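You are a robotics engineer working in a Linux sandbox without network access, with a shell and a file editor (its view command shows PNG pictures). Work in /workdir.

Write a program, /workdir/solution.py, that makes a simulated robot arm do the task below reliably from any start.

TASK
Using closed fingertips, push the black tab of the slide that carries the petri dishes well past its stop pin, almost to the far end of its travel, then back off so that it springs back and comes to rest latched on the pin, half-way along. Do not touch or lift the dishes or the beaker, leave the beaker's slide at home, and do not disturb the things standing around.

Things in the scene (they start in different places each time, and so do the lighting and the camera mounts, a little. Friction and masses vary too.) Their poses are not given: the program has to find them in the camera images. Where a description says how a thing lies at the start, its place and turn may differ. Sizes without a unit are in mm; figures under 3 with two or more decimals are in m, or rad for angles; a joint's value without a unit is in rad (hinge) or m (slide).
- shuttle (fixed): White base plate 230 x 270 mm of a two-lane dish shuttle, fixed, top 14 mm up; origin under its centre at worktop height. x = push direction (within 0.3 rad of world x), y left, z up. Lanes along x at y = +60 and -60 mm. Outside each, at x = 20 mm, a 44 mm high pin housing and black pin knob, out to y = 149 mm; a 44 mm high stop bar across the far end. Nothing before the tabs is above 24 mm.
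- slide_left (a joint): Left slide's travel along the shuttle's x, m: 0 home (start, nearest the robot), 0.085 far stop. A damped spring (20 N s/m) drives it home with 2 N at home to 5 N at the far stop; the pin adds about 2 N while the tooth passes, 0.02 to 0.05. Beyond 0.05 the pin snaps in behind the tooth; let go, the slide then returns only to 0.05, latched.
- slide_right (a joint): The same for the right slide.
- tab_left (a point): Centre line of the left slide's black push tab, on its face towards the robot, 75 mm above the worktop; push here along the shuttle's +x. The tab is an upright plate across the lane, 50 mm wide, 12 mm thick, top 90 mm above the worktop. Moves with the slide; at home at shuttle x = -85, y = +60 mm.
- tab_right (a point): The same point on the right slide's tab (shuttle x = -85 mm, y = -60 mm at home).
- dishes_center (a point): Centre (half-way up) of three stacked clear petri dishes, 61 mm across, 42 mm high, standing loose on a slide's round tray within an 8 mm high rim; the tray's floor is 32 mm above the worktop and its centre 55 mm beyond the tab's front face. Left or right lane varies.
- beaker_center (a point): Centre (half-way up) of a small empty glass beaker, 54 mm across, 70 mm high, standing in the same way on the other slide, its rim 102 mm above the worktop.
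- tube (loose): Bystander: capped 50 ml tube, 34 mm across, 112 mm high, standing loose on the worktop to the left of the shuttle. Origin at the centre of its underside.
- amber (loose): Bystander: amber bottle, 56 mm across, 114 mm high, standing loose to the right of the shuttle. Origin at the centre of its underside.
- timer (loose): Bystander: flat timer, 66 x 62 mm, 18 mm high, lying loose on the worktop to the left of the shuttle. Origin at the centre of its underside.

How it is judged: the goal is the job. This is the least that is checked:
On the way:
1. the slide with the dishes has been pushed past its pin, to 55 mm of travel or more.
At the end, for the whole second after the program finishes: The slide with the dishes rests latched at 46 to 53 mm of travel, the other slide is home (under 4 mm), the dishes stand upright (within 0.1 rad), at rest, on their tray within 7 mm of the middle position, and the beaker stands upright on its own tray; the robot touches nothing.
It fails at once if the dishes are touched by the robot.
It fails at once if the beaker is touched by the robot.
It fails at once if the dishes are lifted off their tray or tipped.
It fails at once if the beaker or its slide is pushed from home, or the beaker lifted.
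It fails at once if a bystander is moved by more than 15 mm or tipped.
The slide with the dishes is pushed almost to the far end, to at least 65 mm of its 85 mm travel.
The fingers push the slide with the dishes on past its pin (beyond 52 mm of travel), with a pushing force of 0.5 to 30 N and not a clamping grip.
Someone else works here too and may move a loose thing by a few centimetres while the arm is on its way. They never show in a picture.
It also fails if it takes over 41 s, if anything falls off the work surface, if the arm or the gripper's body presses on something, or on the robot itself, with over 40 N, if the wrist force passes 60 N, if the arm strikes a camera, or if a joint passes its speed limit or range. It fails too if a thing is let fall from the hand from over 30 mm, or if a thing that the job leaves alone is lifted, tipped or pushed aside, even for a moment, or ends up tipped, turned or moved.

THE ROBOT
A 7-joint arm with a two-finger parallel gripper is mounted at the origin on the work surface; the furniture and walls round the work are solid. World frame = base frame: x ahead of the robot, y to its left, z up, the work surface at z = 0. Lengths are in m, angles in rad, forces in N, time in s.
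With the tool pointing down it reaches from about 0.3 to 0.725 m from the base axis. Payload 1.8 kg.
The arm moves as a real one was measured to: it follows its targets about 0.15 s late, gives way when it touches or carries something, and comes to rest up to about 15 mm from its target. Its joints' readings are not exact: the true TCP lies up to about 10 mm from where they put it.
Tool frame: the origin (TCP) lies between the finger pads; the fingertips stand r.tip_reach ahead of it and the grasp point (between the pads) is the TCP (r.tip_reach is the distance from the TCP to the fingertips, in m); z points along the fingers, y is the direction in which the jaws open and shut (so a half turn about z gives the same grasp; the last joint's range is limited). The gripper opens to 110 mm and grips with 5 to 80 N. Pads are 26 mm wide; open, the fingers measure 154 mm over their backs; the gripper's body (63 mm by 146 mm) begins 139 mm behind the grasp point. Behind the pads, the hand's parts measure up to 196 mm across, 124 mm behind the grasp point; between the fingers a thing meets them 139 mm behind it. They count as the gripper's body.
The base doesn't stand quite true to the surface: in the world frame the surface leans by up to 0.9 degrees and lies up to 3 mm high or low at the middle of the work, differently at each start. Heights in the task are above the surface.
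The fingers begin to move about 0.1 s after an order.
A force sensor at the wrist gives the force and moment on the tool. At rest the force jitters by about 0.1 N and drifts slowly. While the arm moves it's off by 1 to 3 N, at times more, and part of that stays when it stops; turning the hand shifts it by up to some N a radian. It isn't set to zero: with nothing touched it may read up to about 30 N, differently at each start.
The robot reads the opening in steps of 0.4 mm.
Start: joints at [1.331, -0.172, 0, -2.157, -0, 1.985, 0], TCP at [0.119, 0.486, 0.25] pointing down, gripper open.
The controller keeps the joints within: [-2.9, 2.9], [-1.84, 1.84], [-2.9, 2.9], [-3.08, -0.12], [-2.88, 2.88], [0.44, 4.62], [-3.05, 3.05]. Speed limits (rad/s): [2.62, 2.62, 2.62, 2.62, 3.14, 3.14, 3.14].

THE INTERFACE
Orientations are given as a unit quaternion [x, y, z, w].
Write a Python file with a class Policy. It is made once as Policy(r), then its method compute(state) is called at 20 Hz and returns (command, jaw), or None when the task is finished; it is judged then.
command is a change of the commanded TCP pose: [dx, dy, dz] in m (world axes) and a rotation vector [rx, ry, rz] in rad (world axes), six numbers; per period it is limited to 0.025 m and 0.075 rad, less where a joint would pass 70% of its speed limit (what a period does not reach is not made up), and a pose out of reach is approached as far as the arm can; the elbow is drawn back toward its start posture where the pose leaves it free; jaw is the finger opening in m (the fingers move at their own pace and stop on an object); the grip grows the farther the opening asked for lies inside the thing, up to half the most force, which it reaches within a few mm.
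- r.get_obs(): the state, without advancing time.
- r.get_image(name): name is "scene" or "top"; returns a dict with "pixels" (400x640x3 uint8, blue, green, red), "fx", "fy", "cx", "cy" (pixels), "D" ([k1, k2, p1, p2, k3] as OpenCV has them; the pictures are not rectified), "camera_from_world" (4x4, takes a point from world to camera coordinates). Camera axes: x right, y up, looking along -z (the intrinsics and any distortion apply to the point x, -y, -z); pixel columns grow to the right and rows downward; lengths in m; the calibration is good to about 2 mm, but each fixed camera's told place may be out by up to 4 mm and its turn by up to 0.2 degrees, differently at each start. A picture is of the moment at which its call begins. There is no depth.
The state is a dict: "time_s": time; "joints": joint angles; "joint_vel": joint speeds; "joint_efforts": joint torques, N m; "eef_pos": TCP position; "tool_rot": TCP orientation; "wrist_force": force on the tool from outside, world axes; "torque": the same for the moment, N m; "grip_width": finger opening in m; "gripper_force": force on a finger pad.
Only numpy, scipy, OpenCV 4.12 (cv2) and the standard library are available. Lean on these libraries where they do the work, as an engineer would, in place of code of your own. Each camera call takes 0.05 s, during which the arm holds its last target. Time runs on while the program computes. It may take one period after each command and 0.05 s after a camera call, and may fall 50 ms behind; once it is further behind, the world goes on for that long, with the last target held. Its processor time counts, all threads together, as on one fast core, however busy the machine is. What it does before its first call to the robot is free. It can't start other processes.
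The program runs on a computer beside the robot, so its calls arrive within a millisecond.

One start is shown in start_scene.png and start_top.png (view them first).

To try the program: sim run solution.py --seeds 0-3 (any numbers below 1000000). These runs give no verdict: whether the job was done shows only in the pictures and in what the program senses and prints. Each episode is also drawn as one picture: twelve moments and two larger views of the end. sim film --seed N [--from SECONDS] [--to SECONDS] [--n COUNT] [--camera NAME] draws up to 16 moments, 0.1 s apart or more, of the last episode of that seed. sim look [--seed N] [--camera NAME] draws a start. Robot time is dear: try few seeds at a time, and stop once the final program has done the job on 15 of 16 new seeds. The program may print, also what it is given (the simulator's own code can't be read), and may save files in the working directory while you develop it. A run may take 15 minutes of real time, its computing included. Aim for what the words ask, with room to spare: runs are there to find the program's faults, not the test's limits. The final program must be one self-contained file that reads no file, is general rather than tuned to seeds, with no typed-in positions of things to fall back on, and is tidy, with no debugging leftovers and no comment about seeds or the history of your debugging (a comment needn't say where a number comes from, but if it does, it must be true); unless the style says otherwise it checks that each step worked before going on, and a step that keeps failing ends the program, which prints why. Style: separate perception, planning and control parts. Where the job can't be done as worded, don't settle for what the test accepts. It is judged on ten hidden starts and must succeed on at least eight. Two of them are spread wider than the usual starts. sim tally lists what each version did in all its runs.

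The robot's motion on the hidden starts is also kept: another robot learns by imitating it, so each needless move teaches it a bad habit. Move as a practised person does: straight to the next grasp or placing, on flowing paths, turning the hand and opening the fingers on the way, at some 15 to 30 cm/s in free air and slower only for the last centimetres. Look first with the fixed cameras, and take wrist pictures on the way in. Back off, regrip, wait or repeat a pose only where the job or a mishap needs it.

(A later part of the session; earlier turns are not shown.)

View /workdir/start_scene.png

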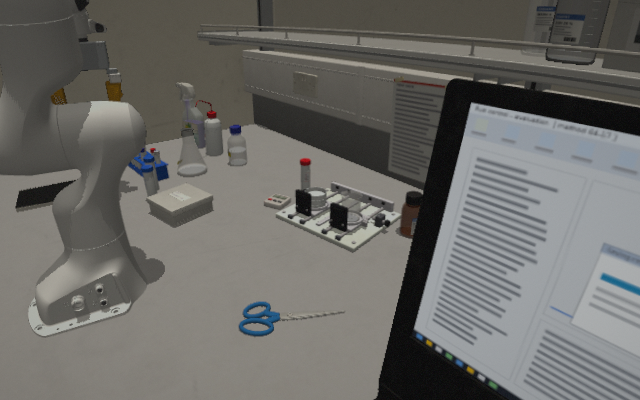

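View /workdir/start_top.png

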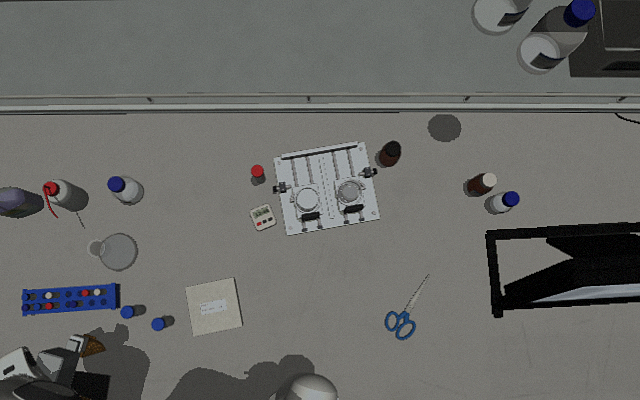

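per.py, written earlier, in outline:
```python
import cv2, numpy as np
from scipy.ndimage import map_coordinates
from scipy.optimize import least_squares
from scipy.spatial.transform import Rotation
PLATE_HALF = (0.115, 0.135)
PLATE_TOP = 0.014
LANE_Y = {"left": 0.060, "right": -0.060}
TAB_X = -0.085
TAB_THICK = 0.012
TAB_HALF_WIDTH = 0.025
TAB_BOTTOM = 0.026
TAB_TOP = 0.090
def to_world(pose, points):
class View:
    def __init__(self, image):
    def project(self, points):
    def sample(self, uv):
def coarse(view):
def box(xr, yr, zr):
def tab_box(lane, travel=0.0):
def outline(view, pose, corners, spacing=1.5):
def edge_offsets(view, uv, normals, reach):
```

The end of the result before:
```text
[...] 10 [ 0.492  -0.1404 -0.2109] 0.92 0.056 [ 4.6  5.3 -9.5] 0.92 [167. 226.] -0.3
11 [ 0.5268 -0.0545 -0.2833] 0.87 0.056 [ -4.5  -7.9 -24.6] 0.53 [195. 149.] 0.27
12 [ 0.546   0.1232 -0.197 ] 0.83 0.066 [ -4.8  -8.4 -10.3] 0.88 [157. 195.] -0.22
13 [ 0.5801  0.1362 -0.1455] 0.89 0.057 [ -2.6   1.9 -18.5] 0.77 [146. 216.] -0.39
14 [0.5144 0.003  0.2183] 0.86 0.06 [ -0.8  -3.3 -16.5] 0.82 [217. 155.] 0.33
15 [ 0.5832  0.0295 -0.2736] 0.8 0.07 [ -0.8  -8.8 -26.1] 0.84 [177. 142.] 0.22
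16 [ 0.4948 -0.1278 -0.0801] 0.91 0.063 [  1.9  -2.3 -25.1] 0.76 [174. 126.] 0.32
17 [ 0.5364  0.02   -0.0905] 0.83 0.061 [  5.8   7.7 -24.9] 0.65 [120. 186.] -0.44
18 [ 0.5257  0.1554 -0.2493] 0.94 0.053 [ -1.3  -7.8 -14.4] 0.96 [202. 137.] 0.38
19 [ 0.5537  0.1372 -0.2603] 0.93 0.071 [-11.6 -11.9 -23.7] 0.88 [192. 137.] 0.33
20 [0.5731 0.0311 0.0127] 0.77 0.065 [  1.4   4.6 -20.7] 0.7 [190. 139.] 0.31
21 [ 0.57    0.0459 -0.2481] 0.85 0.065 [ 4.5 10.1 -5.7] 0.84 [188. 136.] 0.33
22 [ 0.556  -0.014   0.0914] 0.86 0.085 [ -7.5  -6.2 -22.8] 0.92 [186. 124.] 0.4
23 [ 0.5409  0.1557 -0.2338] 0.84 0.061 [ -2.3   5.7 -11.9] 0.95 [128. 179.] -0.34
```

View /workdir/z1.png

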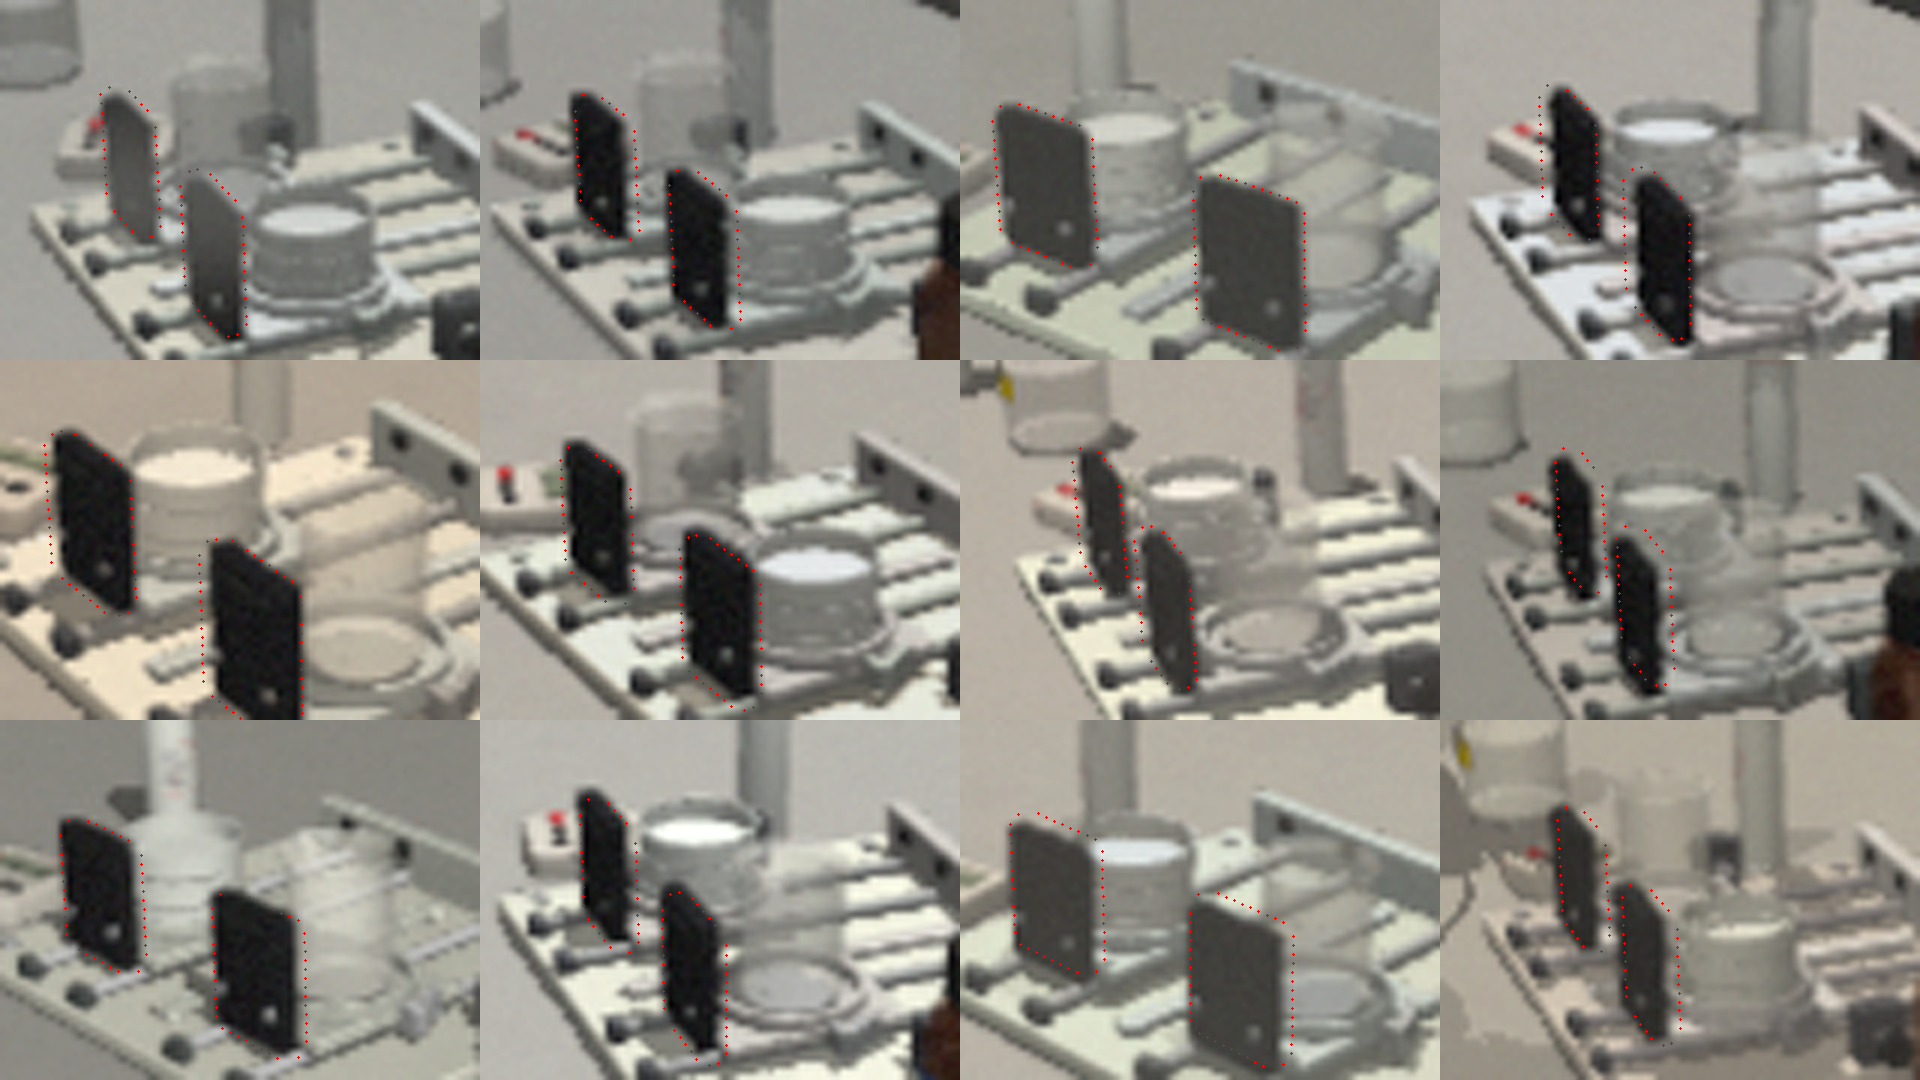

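```bash
cd /workdir; mkdir -p logs; cat per.py > exp.py; cat >> exp.py <<'E'
import pickle,time
from scipy.interpolate import BPoly
class Policy:
    def __init__(s,r):
        s.r=r; s.g=None; s.log=[]; s.imgs=[]
    def compute(s,st):
        s.st=st
        if s.g is None: s.g=s.run()
        o=next(s.g,None)
        if o is None: pickle.dump(dict(log=s.log,imgs=s.imgs,pose=s.pose,lane=s.lane,tab=s.tab),open(f'/workdir/logs/{time.time():.2f}.pkl','wb'))
        return o
    def go(s,p,R,tag):
        st=s.r.get_obs(); 
        s.hist.append((st['time_s'],p))
        T=[h[0] for h in s.hist];H=np.array([h[1] for h in s.hist])
        past=np.array([np.interp(st['time_s']-.175,T,H[:,i]) for i in range(3)])
        s.trim+=0.08*np.clip(past-st['eef_pos'],-.01,.01)*(tag!='fly')
        d=p+s.trim-s.cp; dr=(R*s.cR.inv()).as_rotvec()
        d*=min(1,.024/max(np.linalg.norm(d),1e-9))
        s.cp=s.cp+d;s.cR=R
        s.log.append(dict(st,ref=p,cmd=s.cp,tag=tag,R=R.as_quat()))
        return np.r_[d,dr],0.0
    def snap(s,names=('scene',)):
        st=s.r.get_obs()
        for n in names: s.imgs.append((n,st,s.r.get_image(n)))
    def run(s):
        s.snap(('top','scene'))
        v=View(s.imgs[0][2]);p,q=refine(v,np.array(coarse(v)[1:]));s.pose=p
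        br={}
        for l in LANE_Y:
            X,Y=np.meshgrid(*[np.arange(-.02,.0201,.002)]*2);m=X**2+Y**2<.02**2
            br[l]=np.percentile(v.sample(v.project(to_world(p,np.c_[X[m]-.03,Y[m]+LANE_Y[l],X[m]*0+.068]))),75)
        s.lane=l=max(br,key=br.get)
        R=Rotation.from_euler('ZYX',[p[2],-0.2,np.pi]); ex=np.array([np.cos(p[2]),np.sin(p[2]),0]);ez=np.array([0,0,1.])
        s.tab=tab=to_world(p,[TAB_X,LANE_Y[l],.072])-R.apply([.013,0,s.r.tip_reach])
        s.cp=p0=s.st['eef_pos'];s.cR=R0=Rotation.from_quat(s.st['tool_rot']);s.trim=np.zeros(3);s.hist=[]
        a=tab-.03*ex
        B=BPoly(np.array([p0,p0*[.5,.5,1]+(a-.04*ex)*[.5,.5,0],a-.05*ex+.1*ez,a-.05*ex,a])[:,None],[0,1])
        u=np.linspace(0,1,300);P=B(u);L=np.r_[0,np.cumsum(np.linalg.norm(np.diff(P,axis=0),axis=1))]
        V=np.minimum(.28,np.minimum(np.sqrt(2*.6*L+1e-4),np.sqrt(.045**2+2*.3*(L[-1]-L))))
        T=np.r_[0,np.cumsum(np.diff(L)/(V[1:]+V[:-1])*2)]
        now=lambda:s.r.get_obs()['time_s']
        t0=now();print(t0,T[-1],l,p)
        while (t:=now()-t0+.05)<T[-1]:
            f=np.clip(t/(.85*T[-1]),0,1);f=f*f*(3-2*f)
            yield s.go(B(np.interp(t,T,u)),Rotation.from_rotvec(f*(R*R0.inv()).as_rotvec())*R0,'fly' if t<T[-1]-.6 else 'near')
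        t0+=T[-1];k=0
        while (x:=-.03+.045*(now()-t0+.05))<.072:
            yield s.go(tab+x*ex,R,'push');k+=1
            if x>.03 and k%5==0: s.snap()
        for k in range(8): yield s.go(tab+.072*ex,R,'hold')
        s.snap(('scene','top'));t0=now()
        while (x:=.072-.045*(now()-t0+.05))>.015:
            yield s.go(tab+x*ex,R,'back')
        for k in range(8): yield s.go(tab+.015*ex,R,'hold')
        s.snap(('scene','top'))
E
sim run exp.py --seeds 3-4; ls pics logs
```

```text
seed 3: ran (9.41 s, 0.06 s of it while the program computed)
  peaks (forces smoothed over 0.04 s; joint_speed as a share of its limit): {'wrist_N': 11.47, 'joint_speed': 0.34}
  printed:
    0.1583 3.4712818142004487 right [ 0.5083961  -0.17478597  0.0475263 ]
seed 4: ran (8.6 s)
  peaks (forces smoothed over 0.04 s; joint_speed as a share of its limit): {'wrist_N': 10.11, 'joint_speed': 0.27}
  printed:
    0.1 2.727455705338627 right [ 0.57541849  0.03748396 -0.25559501]
seed 3 drawn, picture: /workdir/pics/film_26_3.png
seed 4 drawn, picture: /workdir/pics/film_26_4.png
2 run
logs:
1799217082.25.pkl
1799217082.43.pkl

pics:
film_26_3.png
film_26_4.png
look_1.png
look_2.png
```

```bash
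cd /workdir; python -c "import matplotlib" ; cat > an.py <<'E'
import pickle,glob,sys,numpy as np,cv2
from per import *
for n,f in enumerate(sorted(glob.glob('logs/*.pkl'))[-2:]):
    d=pickle.load(open(f,'rb'));p=d['pose'];Rz=Rotation.from_euler('z',-p[2])
    F0=d['log'][0]['wrist_force']
    for e in d['log'][40::2]:
        print(f"{e['time_s']:.2f} {e['tag']:5s}",*[(Rz.apply(e[k]-d['tab'])*1000).round(1) for k in('ref','cmd','eef_pos')],Rz.apply(e['wrist_force']-F0).round(1),np.degrees((Rotation.from_quat(e['tool_rot'])*Rotation.from_quat(e['R']).inv()).as_rotvec()).round(1))
    t=[]
    for nme,st,im in d['imgs'][-8:]:
        c=View(im).project(to_world(p,[[-.04,0,.09]]))[0].astype(int)
        t.append(cv2.resize(im['pixels'][c[1]-60:c[1]+60,c[0]-60:c[0]+60],None,fx=4,fy=4,interpolation=cv2.INTER_CUBIC))
    cv2.imwrite(f'z{n}.png',np.vstack([np.hstack(t[:4]),np.hstack(t[4:])]))
cv2.imwrite('z.png',np.vstack([cv2.imread(f'z{n}.png') for n in (0,1)]))
E
python an.py
```

View /workdir/z.png

View /workdir/pics/film_26_4.png

```text
2.16 fly   [-135.1  242.5  115. ] [-135.1  242.5  115. ] [-146.   297.4  127.6] [-0.1 -1.2 -0.1] [-1.   2.   7.1]
2.26 fly   [-128.5  216.   109.1] [-128.5  216.   109.1] [-141.7  269.5  122.8] [ 1.5 -1.2 -0.4] [-1.   2.   6.5]
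2.36 fly   [-121.9  189.6  102.5] [-121.9  189.6  102.5] [-139.3  241.1  117.5] [ 0.4 -1.1 -0.3] [-1.   2.3  6. ]
2.46 fly   [-115.2  163.4   95.3] [-115.2  163.4   95.3] [-134.9  214.4  112.4] [-0.3 -1.9  1. ] [-0.8  2.2  5.4]
2.56 fly   [-108.4  137.4   87.3] [-108.4  137.4   87.3] [-128.5  189.9  106.7] [-0.2 -1.8  0.7] [-0.4  1.4  4.9]
2.66 fly   [-101.4  111.8   78.3] [-101.4  111.8   78.3] [-121.7  166.9   98.8] [ 0.9 -1.5 -1. ] [-0.   0.6  4.2]
2.76 fly   [-94.2  86.7  68.3] [-94.2  86.7  68.3] [-114.9  144.    90.7] [ 0.4 -1.2  0.2] [ 0.3 -0.   3.5]
2.86 fly   [-86.7  62.8  57.1] [-86.7  62.8  57.1] [-107.4  120.2   83.1] [ 0.3 -2.   0.1] [ 0.7 -0.6  2.7]
2.96 fly   [-79.3  42.4  45.5] [-79.3  42.4  45.5] [-99.5  96.4  74.5] [ 0.5 -2.1  0.2] [ 1.1 -1.   1.7]
3.06 near  [-71.8  25.8  33.9] [-70.6  24.1  32.3] [-92.6  72.8  63.9] [-0.4 -2.9  0.2] [ 1.5 -1.3  0.5]
3.16 near  [-64.1  13.2  22.5] [-61.4   9.9  19.5] [-86.  52.  52.] [-0.7 -2.2 -0.3] [ 1.9 -1.5 -0.4]
3.26 near  [-55.6   5.   12.3] [-51.6   0.    7.9] [-77.8  34.2  39.1] [ 0.2 -2.5  0.3] [ 1.9 -1.6 -0.8]
3.36 near  [-46.3   1.1   4.7] [-41.3  -5.4  -0.7] [-68.6  19.6  25.5] [-0.2 -3.5 -0.6] [ 1.7 -1.5 -0.8]
3.46 near  [-37.6   0.1   0.9] [-31.7  -7.6  -5.1] [-58.4  10.7  13.1] [-0.5 -2.5 -0.7] [ 1.7 -1.3 -0.7]
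3.56 near  [-31.   0.   0.] [-24.5  -8.5  -6.1] [-47.6   5.3   3.6] [-0.3 -2.2 -0.5] [ 1.6 -1.  -0.6]
3.66 push  [-26.5   0.    0. ] [-19.6  -8.9  -5.8] [-37.3   1.8  -1.7] [ 0.6 -2.3 -0.5] [ 1.3 -0.6 -0.5]
3.76 push  [-22.   0.   0.] [-15.1  -8.9  -5.3] [-29.1  -1.1  -3.6] [ 0.7 -1.8 -0.2] [ 0.8 -0.2 -0.5]
3.86 push  [-17.5  -0.    0. ] [-10.9  -8.4  -4.7] [-23.8  -3.6  -4. ] [ 0.2 -1.5 -0.2] [ 0.4  0.2 -0.5]
3.96 push  [-13.  -0.   0.] [-6.5 -7.6 -4. ] [-20.1  -5.4  -4.2] [ 0.3 -2.1  0.1] [ 0.3  0.3 -0.5]
4.06 push  [-8.5  0.   0. ] [-2.  -6.7 -3.4] [-16.5  -5.6  -4.1] [ 0.1 -2.5  0.2] [ 0.4  0.2 -0.5]
4.16 push  [-4. -0.  0.] [ 2.6 -5.9 -2.8] [-12.3  -4.7  -3.5] [ 0.2 -2.3 -0.2] [ 0.7  0.1 -0.5]
4.26 push  [ 0.5 -0.   0. ] [ 7.1 -5.3 -2.3] [-7.5 -2.9 -2.4] [ 0.3 -2.1 -0.1] [ 0.9 -0.  -0.5]
4.36 push  [5. 0. 0.] [11.6 -5.1 -2.1] [-2.6 -1.2 -1.3] [ 0.2 -2.5 -0. ] [ 1.  -0.1 -0.5]
4.46 push  [9.5 0.  0. ] [16. -5. -2.] [ 2.1 -0.2 -0.6] [-0.2 -1.8  0.2] [ 1.1 -0.2 -0.5]
4.56 push  [14. -0.  0.] [20.6 -5.  -1.8] [ 5.  -0.1 -1. ] [-2.9 -1.6  1.6] [ 1.1  0.1 -0.5]
4.66 push  [18.5 -0.   0. ] [25.6 -5.  -1.6] [ 7.1 -0.2 -1.8] [-3.2 -1.8  1.8] [ 1.2  0.4 -0.5]
4.76 push  [23.  0.  0.] [30.8 -4.9 -1.3] [10.6 -0.2 -1.8] [-3.6 -2.   1.3] [ 1.3  0.5 -0.5]
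4.86 push  [27.5 -0.   0. ] [36.1 -4.9 -1. ] [14.9 -0.2 -1.6] [-3.6 -2.4  0.9] [ 1.4  0.6 -0.5]
4.96 push  [32. -0.  0.] [41.3 -4.9 -0.8] [19.5 -0.3 -1.5] [-4.  -2.9  0.8] [ 1.5  0.6 -0.5]
5.06 push  [36.5  0.   0. ] [46.5 -4.8 -0.5] [24.3 -0.4 -1.4] [-6.5 -2.6  2.8] [ 1.5  0.7 -0.5]
5.21 push  [43.3  0.   0. ] [54.  -4.7 -0.2] [30.7 -0.6 -1.9] [-8.6 -1.9  4.6] [ 1.5  0.7 -0.4]
5.31 push  [47.8 -0.   0. ] [59.3 -4.6  0.1] [34.9 -0.6 -2.4] [-9.6 -2.4  4.9] [ 1.4  0.7 -0.4]
5.46 push  [54.5  0.   0. ] [66.7 -4.5  0.5] [43.5 -0.6 -2.1] [-6.2 -2.2  1. ] [ 1.2  0.5 -0.4]
5.56 push  [59. -0.  0.] [71.5 -4.4  0.8] [50.1 -0.5 -1.7] [-2.1 -2.  -2. ] [ 0.8  0.4 -0.4]
5.66 push  [63.5 -0.   0. ] [75.9 -4.3  1. ] [56.5 -0.6 -1.7] [-5.6 -1.2  0.7] [ 0.5  0.4 -0.4]
5.81 push  [70.3  0.   0. ] [82.2 -4.2  1.3] [65.1 -0.6 -1.6] [-4.9 -0.3  1.2] [ 0.1  0.2 -0.4]
5.91 hold  [72. -0.  0.] [83.6 -4.2  1.5] [69.1 -0.5 -1.4] [-5.7 -0.4  0.5] [-0.   0.2 -0.4]
6.01 hold  [72. -0.  0.] [83.3 -4.1  1.7] [72.3 -0.6 -1.4] [-5.4 -0.1  0.6] [-0.   0.3 -0.4]
6.11 hold  [72. -0.  0.] [83. -4.  2.] [74.6 -0.6 -1.4] [-4.7  0.1  1.9] [-0.1  0.3 -0.3]
6.21 hold  [72. -0.  0.] [82.5 -3.9  2.2] [75.6 -0.7 -1.5] [-4.7 -0.1  1.9] [-0.1  0.3 -0.3]
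6.41 back  [67.5  0.   0. ] [77.4 -3.6  2.5] [75.5 -1.5 -2.2] [-3.8  0.   1.1] [ 0.1  0.3 -0.4]
6.51 back  [63. -0.  0.] [72.1 -3.4  2.9] [75.3 -1.7 -2.5] [-3.8 -0.2  1.9] [ 0.1  0.3 -0.5]
6.61 back  [58.5 -0.   0. ] [66.5 -2.9  3.4] [73.9 -3.3 -3.1] [-3.   0.1  0.9] [-0.   0.5 -0.3]
6.71 back  [54.  0.  0.] [60.6 -2.1  4. ] [70.3 -5.6 -4.2] [-2.6 -0.4  0.4] [-0.2  0.8 -0. ]
6.81 back  [49.5  0.   0. ] [54.9 -1.1  4.8] [64.9 -6.9 -4.9] [-2.1 -0.7  0.6] [-0.3  1.   0.3]
6.91 back  [45. -0.  0.] [49.4  0.   5.6] [58.8 -6.8 -4.8] [-1.7 -2.1 -0.9] [-0.3  1.2  0.6]
7.01 back  [40.5 -0.   0. ] [44.2  1.1  6.3] [52.2 -6.5 -4.3] [-0.  -2.5 -0.9] [-0.2  1.4  0.7]
7.11 back  [36.  0.  0.] [38.9  2.   6.6] [49.  -4.9 -1.4] [ 0.6 -1.9 -0.1] [-0.   1.1  0.7]
7.21 back  [31.5  0.   0. ] [33.5  2.5  6.5] [45.6 -2.6  1.2] [ 0.6 -1.6  0.2] [0.1 0.9 0.8]
7.31 back  [27. -0.  0.] [28.   2.7  6.2] [40.3 -0.8  2.1] [ 0.2 -2.2 -0.2] [0.3 0.9 0.8]
7.41 back  [22.5  0.   0. ] [22.9  2.7  5.9] [33.9  0.3  1.9] [ 0.3 -1.7 -0.4] [0.4 1.  0.8]
7.51 back  [18.  0.  0.] [18.1  2.5  5.6] [27.6  0.9  1.5] [ 0.5 -2.  -0.4] [0.6 1.  0.8]
7.61 hold  [15.  0.  0.] [14.9  2.3  5.4] [22.1  1.3  1.2] [ 0.1 -1.9  0.1] [0.7 1.1 0.8]
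7.71 hold  [15.  0.  0.] [14.8  2.1  5.3] [17.2  1.6  1. ] [-0. -2. -0.] [0.8 1.2 0.7]
7.81 hold  [15.  0.  0.] [15.   1.8  5.1] [13.9  2.1  1.3] [-0.6 -2.4 -0.1] [0.9 1.1 0.5]
7.91 hold  [15.  0.  0.] [15.2  1.4  4.8] [13.1  2.5  2.1] [-0.  -2.   0.1] [0.9 1.  0.5]
2.10 fly   [-101.8   30.8   55.6] [-101.8   30.8   55.6] [-142.7   58.6   84.6] [-1.1  3.8  0.3] [-0.8  2.2  8.6]
2.20 near  [-87.  19.  42.] [-86.2  19.   41.4] [-125.7   41.9   73.4] [-0.7  4.4  0.1] [-0.5  1.6  7. ]
2.30 near  [-74.   10.3  29.1] [-71.5  10.2  27.1] [-109.6   27.4   60.9] [-0.7  4.5 -0.6] [-0.1  1.1  5.2]
2.40 near  [-62.5   4.5  17.5] [-58.4   4.5  14.1] [-94.7  16.1  47.4] [ 0.   4.2 -1. ] [0.2 0.7 3.2]
2.50 near  [-52.    1.4   8.3] [-46.2   1.4   3.8] [-82.1   8.2  32.3] [ 0.   3.9 -1. ] [0.5 0.4 1.6]
2.60 near  [-42.4   0.2   2.5] [-34.9   0.3  -2.6] [-70.8   3.3  18.3] [-1.2  4.2 -1.3] [0.7 0.3 0.5]
2.70 near  [-34.4   0.    0.3] [-25.4   0.1  -5.1] [-58.6   0.9   7.7] [-0.4  4.4 -1.5] [ 0.7  0.2 -0.3]
2.80 push  [-29.   0.   0.] [-19.    0.2  -5.3] [-45.5  -0.7   0.7] [-0.7  4.6 -1.1] [ 0.2  0.2 -0.6]
2.90 push  [-24.5  -0.    0. ] [-14.2   0.4  -4.8] [-33.6  -1.8  -3.2] [ 0.   5.4 -0.5] [-0.2  0.2 -0.6]
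3.00 push  [-20.  -0.   0.] [-10.1   0.7  -4.1] [-24.8  -2.   -4.9] [-0.1  5.5 -1.2] [-0.5  0.3 -0.6]
3.10 push  [-15.5   0.    0. ] [-6.2  1.1 -3.3] [-18.9  -2.2  -4.9] [-0.3  5.1 -0.8] [-0.5  0.4 -0.6]
3.20 push  [-11.  -0.   0.] [-2.4  1.4 -2.6] [-14.5  -2.1  -3.9] [ 0.   5.  -0.8] [-0.4  0.3 -0.6]
3.30 push  [-6.5 -0.   0. ] [ 1.4  1.7 -2.2] [-10.8  -1.5  -2.4] [-0.2  5.2 -0.2] [-0.4  0.2 -0.6]
3.40 push  [-2.  0.  0.] [ 5.5  1.9 -2. ] [-7.3 -0.8 -1.1] [-0.2  5.3 -0.5] [-0.3  0.1 -0.6]
3.50 push  [ 2.5 -0.   0. ] [ 9.7  1.9 -1.9] [-3.7 -0.4 -0.2] [-0.5  5.3 -0.6] [-0.3 -0.  -0.6]
3.60 push  [ 7. -0.  0.] [14.   2.  -1.9] [ 0.2 -0.3  0.1] [-0.2  5.5 -0.6] [-0.2 -0.  -0.6]
3.70 push  [11.5  0.   0. ] [18.4  2.1 -1.9] [ 4.3 -0.4  0.2] [-0.6  5.2 -0.6] [-0.3 -0.  -0.6]
3.80 push  [16.  0.  0.] [22.8  2.1 -2. ] [ 8.5 -0.5  0. ] [-0.6  5.  -0.6] [-0.3  0.  -0.6]
3.90 push  [20.5 -0.   0. ] [27.3  2.2 -1.9] [12.6 -0.4 -0.3] [-3.   4.9  0.7] [-0.3  0.1 -0.6]
4.00 push  [25.  0.  0.] [32.1  2.3 -1.8] [15.1 -0.2 -1.2] [-3.6  4.4  0.7] [-0.2  0.2 -0.6]
4.10 push  [29.5  0.   0. ] [37.   2.3 -1.6] [18.6 -0.2 -1.2] [-4.   4.6  0.4] [-0.2  0.2 -0.6]
4.20 push  [34. -0.  0.] [42.1  2.3 -1.4] [22.6 -0.3 -1.2] [-4.1  4.6  0.3] [-0.2  0.2 -0.6]
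4.35 push  [40.8  0.   0. ] [49.4  2.4 -1.2] [29.7 -0.3 -1.2] [-4.7  4.4  0. ] [-0.2  0.1 -0.6]
4.45 push  [45.3  0.   0. ] [54.4  2.4 -1. ] [33.6 -0.2 -1.6] [-7.4  3.9  2.9] [-0.2  0.1 -0.6]
4.55 push  [49.8 -0.   0. ] [59.6  2.5 -0.7] [37.  -0.3 -1.6] [-8.3  4.5  2. ] [-0.1  0.1 -0.6]
4.70 push  [56.5 -0.   0. ] [67.4  2.5 -0.5] [42.3 -0.4 -1.6] [-8.7  4.   2.6] [-0.1  0.3 -0.6]
4.80 push  [61.  0.  0.] [73.   2.6 -0.2] [45.8 -0.4 -1.5] [-9.9  3.7  3. ] [-0.1  0.4 -0.6]
4.95 push  [67.8  0.   0. ] [80.9  2.7  0. ] [53.  -0.5 -1.4] [-6.6  4.3  0. ] [-0.1  0.5 -0.6]
5.05 hold  [72. -0.  0.] [85.9  2.8  0.2] [60.4 -0.7 -1.4] [-4.7  5.6 -0.3] [-0.2  0.4 -0.6]
5.15 hold  [72. -0.  0.] [86.2  2.9  0.5] [67.8 -0.6 -1.5] [-6.3  5.2 -0.1] [-0.3  0.3 -0.6]
5.25 hold  [72. -0.  0.] [86.   3.   0.7] [74.1 -0.6 -1.7] [-5.1  4.3  0.5] [-0.3  0.1 -0.6]
5.35 hold  [72. -0.  0.] [85.2  3.1  1. ] [77.5 -0.6 -1.7] [-5.   3.7  0.6] [-0.4  0.1 -0.6]
5.55 back  [69.7 -0.   0. ] [82.   3.1  1.3] [78.2 -0.5 -1.7] [-5.   3.4  0.5] [-0.4  0.  -0.6]
5.65 back  [65.2 -0.   0. ] [76.4  3.2  1.6] [78.2 -0.5 -1.7] [-4.7  3.5  0.4] [-0.4  0.  -0.6]
5.75 back  [60.8  0.   0. ] [70.5  3.3  1.9] [77.9 -0.1 -1.9] [-4.1  3.3  0.3] [-0.4  0.1 -0.6]
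5.85 back  [56.2 -0.   0. ] [64.4  3.2  2.3] [76.3  1.  -2.8] [-3.7  3.7  0.8] [-0.4  0.2 -0.4]
5.95 back  [51.7 -0.   0. ] [58.3  3.   2.9] [72.3  2.5 -4.3] [-3.   3.9  0.1] [-0.3  0.4 -0.2]
6.05 back  [47.3  0.   0. ] [52.2  2.5  3.6] [66.7  3.4 -4.9] [-2.3  4.4 -0.4] [-0.2  0.6  0. ]
6.15 back  [42.7  0.   0. ] [46.2  2.   4.4] [60.4  3.5 -4.7] [-0.3  5.1 -1.4] [-0.1  0.8  0.1]
6.25 back  [38.2  0.   0. ] [40.2  1.4  4.9] [55.9  4.2 -2.4] [-0.5  4.9 -0.5] [0.  0.6 0.3]
6.35 back  [33.8  0.   0. ] [34.3  0.7  5. ] [50.9  4.7 -0.3] [-0.6  4.7 -0.4] [0.2 0.5 0.4]
6.45 back  [29.2 -0.   0. ] [28.5 -0.   5. ] [44.5  4.3  0.4] [-0.2  5.  -0.7] [0.2 0.6 0.6]
6.55 back  [24.7 -0.   0. ] [23.1 -0.6  4.9] [37.7  3.3  0.3] [-0.   5.  -0.5] [0.3 0.7 0.7]
6.65 back  [20.2 -0.   0. ] [18.  -1.   4.9] [31.1  2.3  0.1] [-0.4  4.9 -0.4] [0.3 0.9 0.8]
6.75 back  [15.7 -0.   0. ] [13.2 -1.3  4.9] [25.2  1.6  0. ] [-0.6  5.  -0.6] [0.3 1.  0.9]
6.85 hold  [15. -0.  0.] [12.4 -1.5  4.9] [19.8  1.2  0.1] [-0.5  5.2 -0.6] [0.3 1.  0.9]
6.95 hold  [15. -0.  0.] [12.4 -1.7  4.8] [15.   1.   0.3] [-0.5  5.3 -0.3] [0.3 1.1 0.9]
7.05 hold  [15. -0.  0.] [12.7 -1.8  4.7] [12.5  0.7  1.1] [-0.8  5.2 -0.3] [0.3 1.  0.9]
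7.15 hold  [15. -0.  0.] [13.1 -1.8  4.4] [12.2  0.1  1.9] [-0.4  4.8 -0.3] [0.3 0.9 0.8]
Traceback (most recent call last):
  File "<string>", line 1, in <module>
    import matplotlib
ModuleNotFoundError: No module named 'matplotlib'
```

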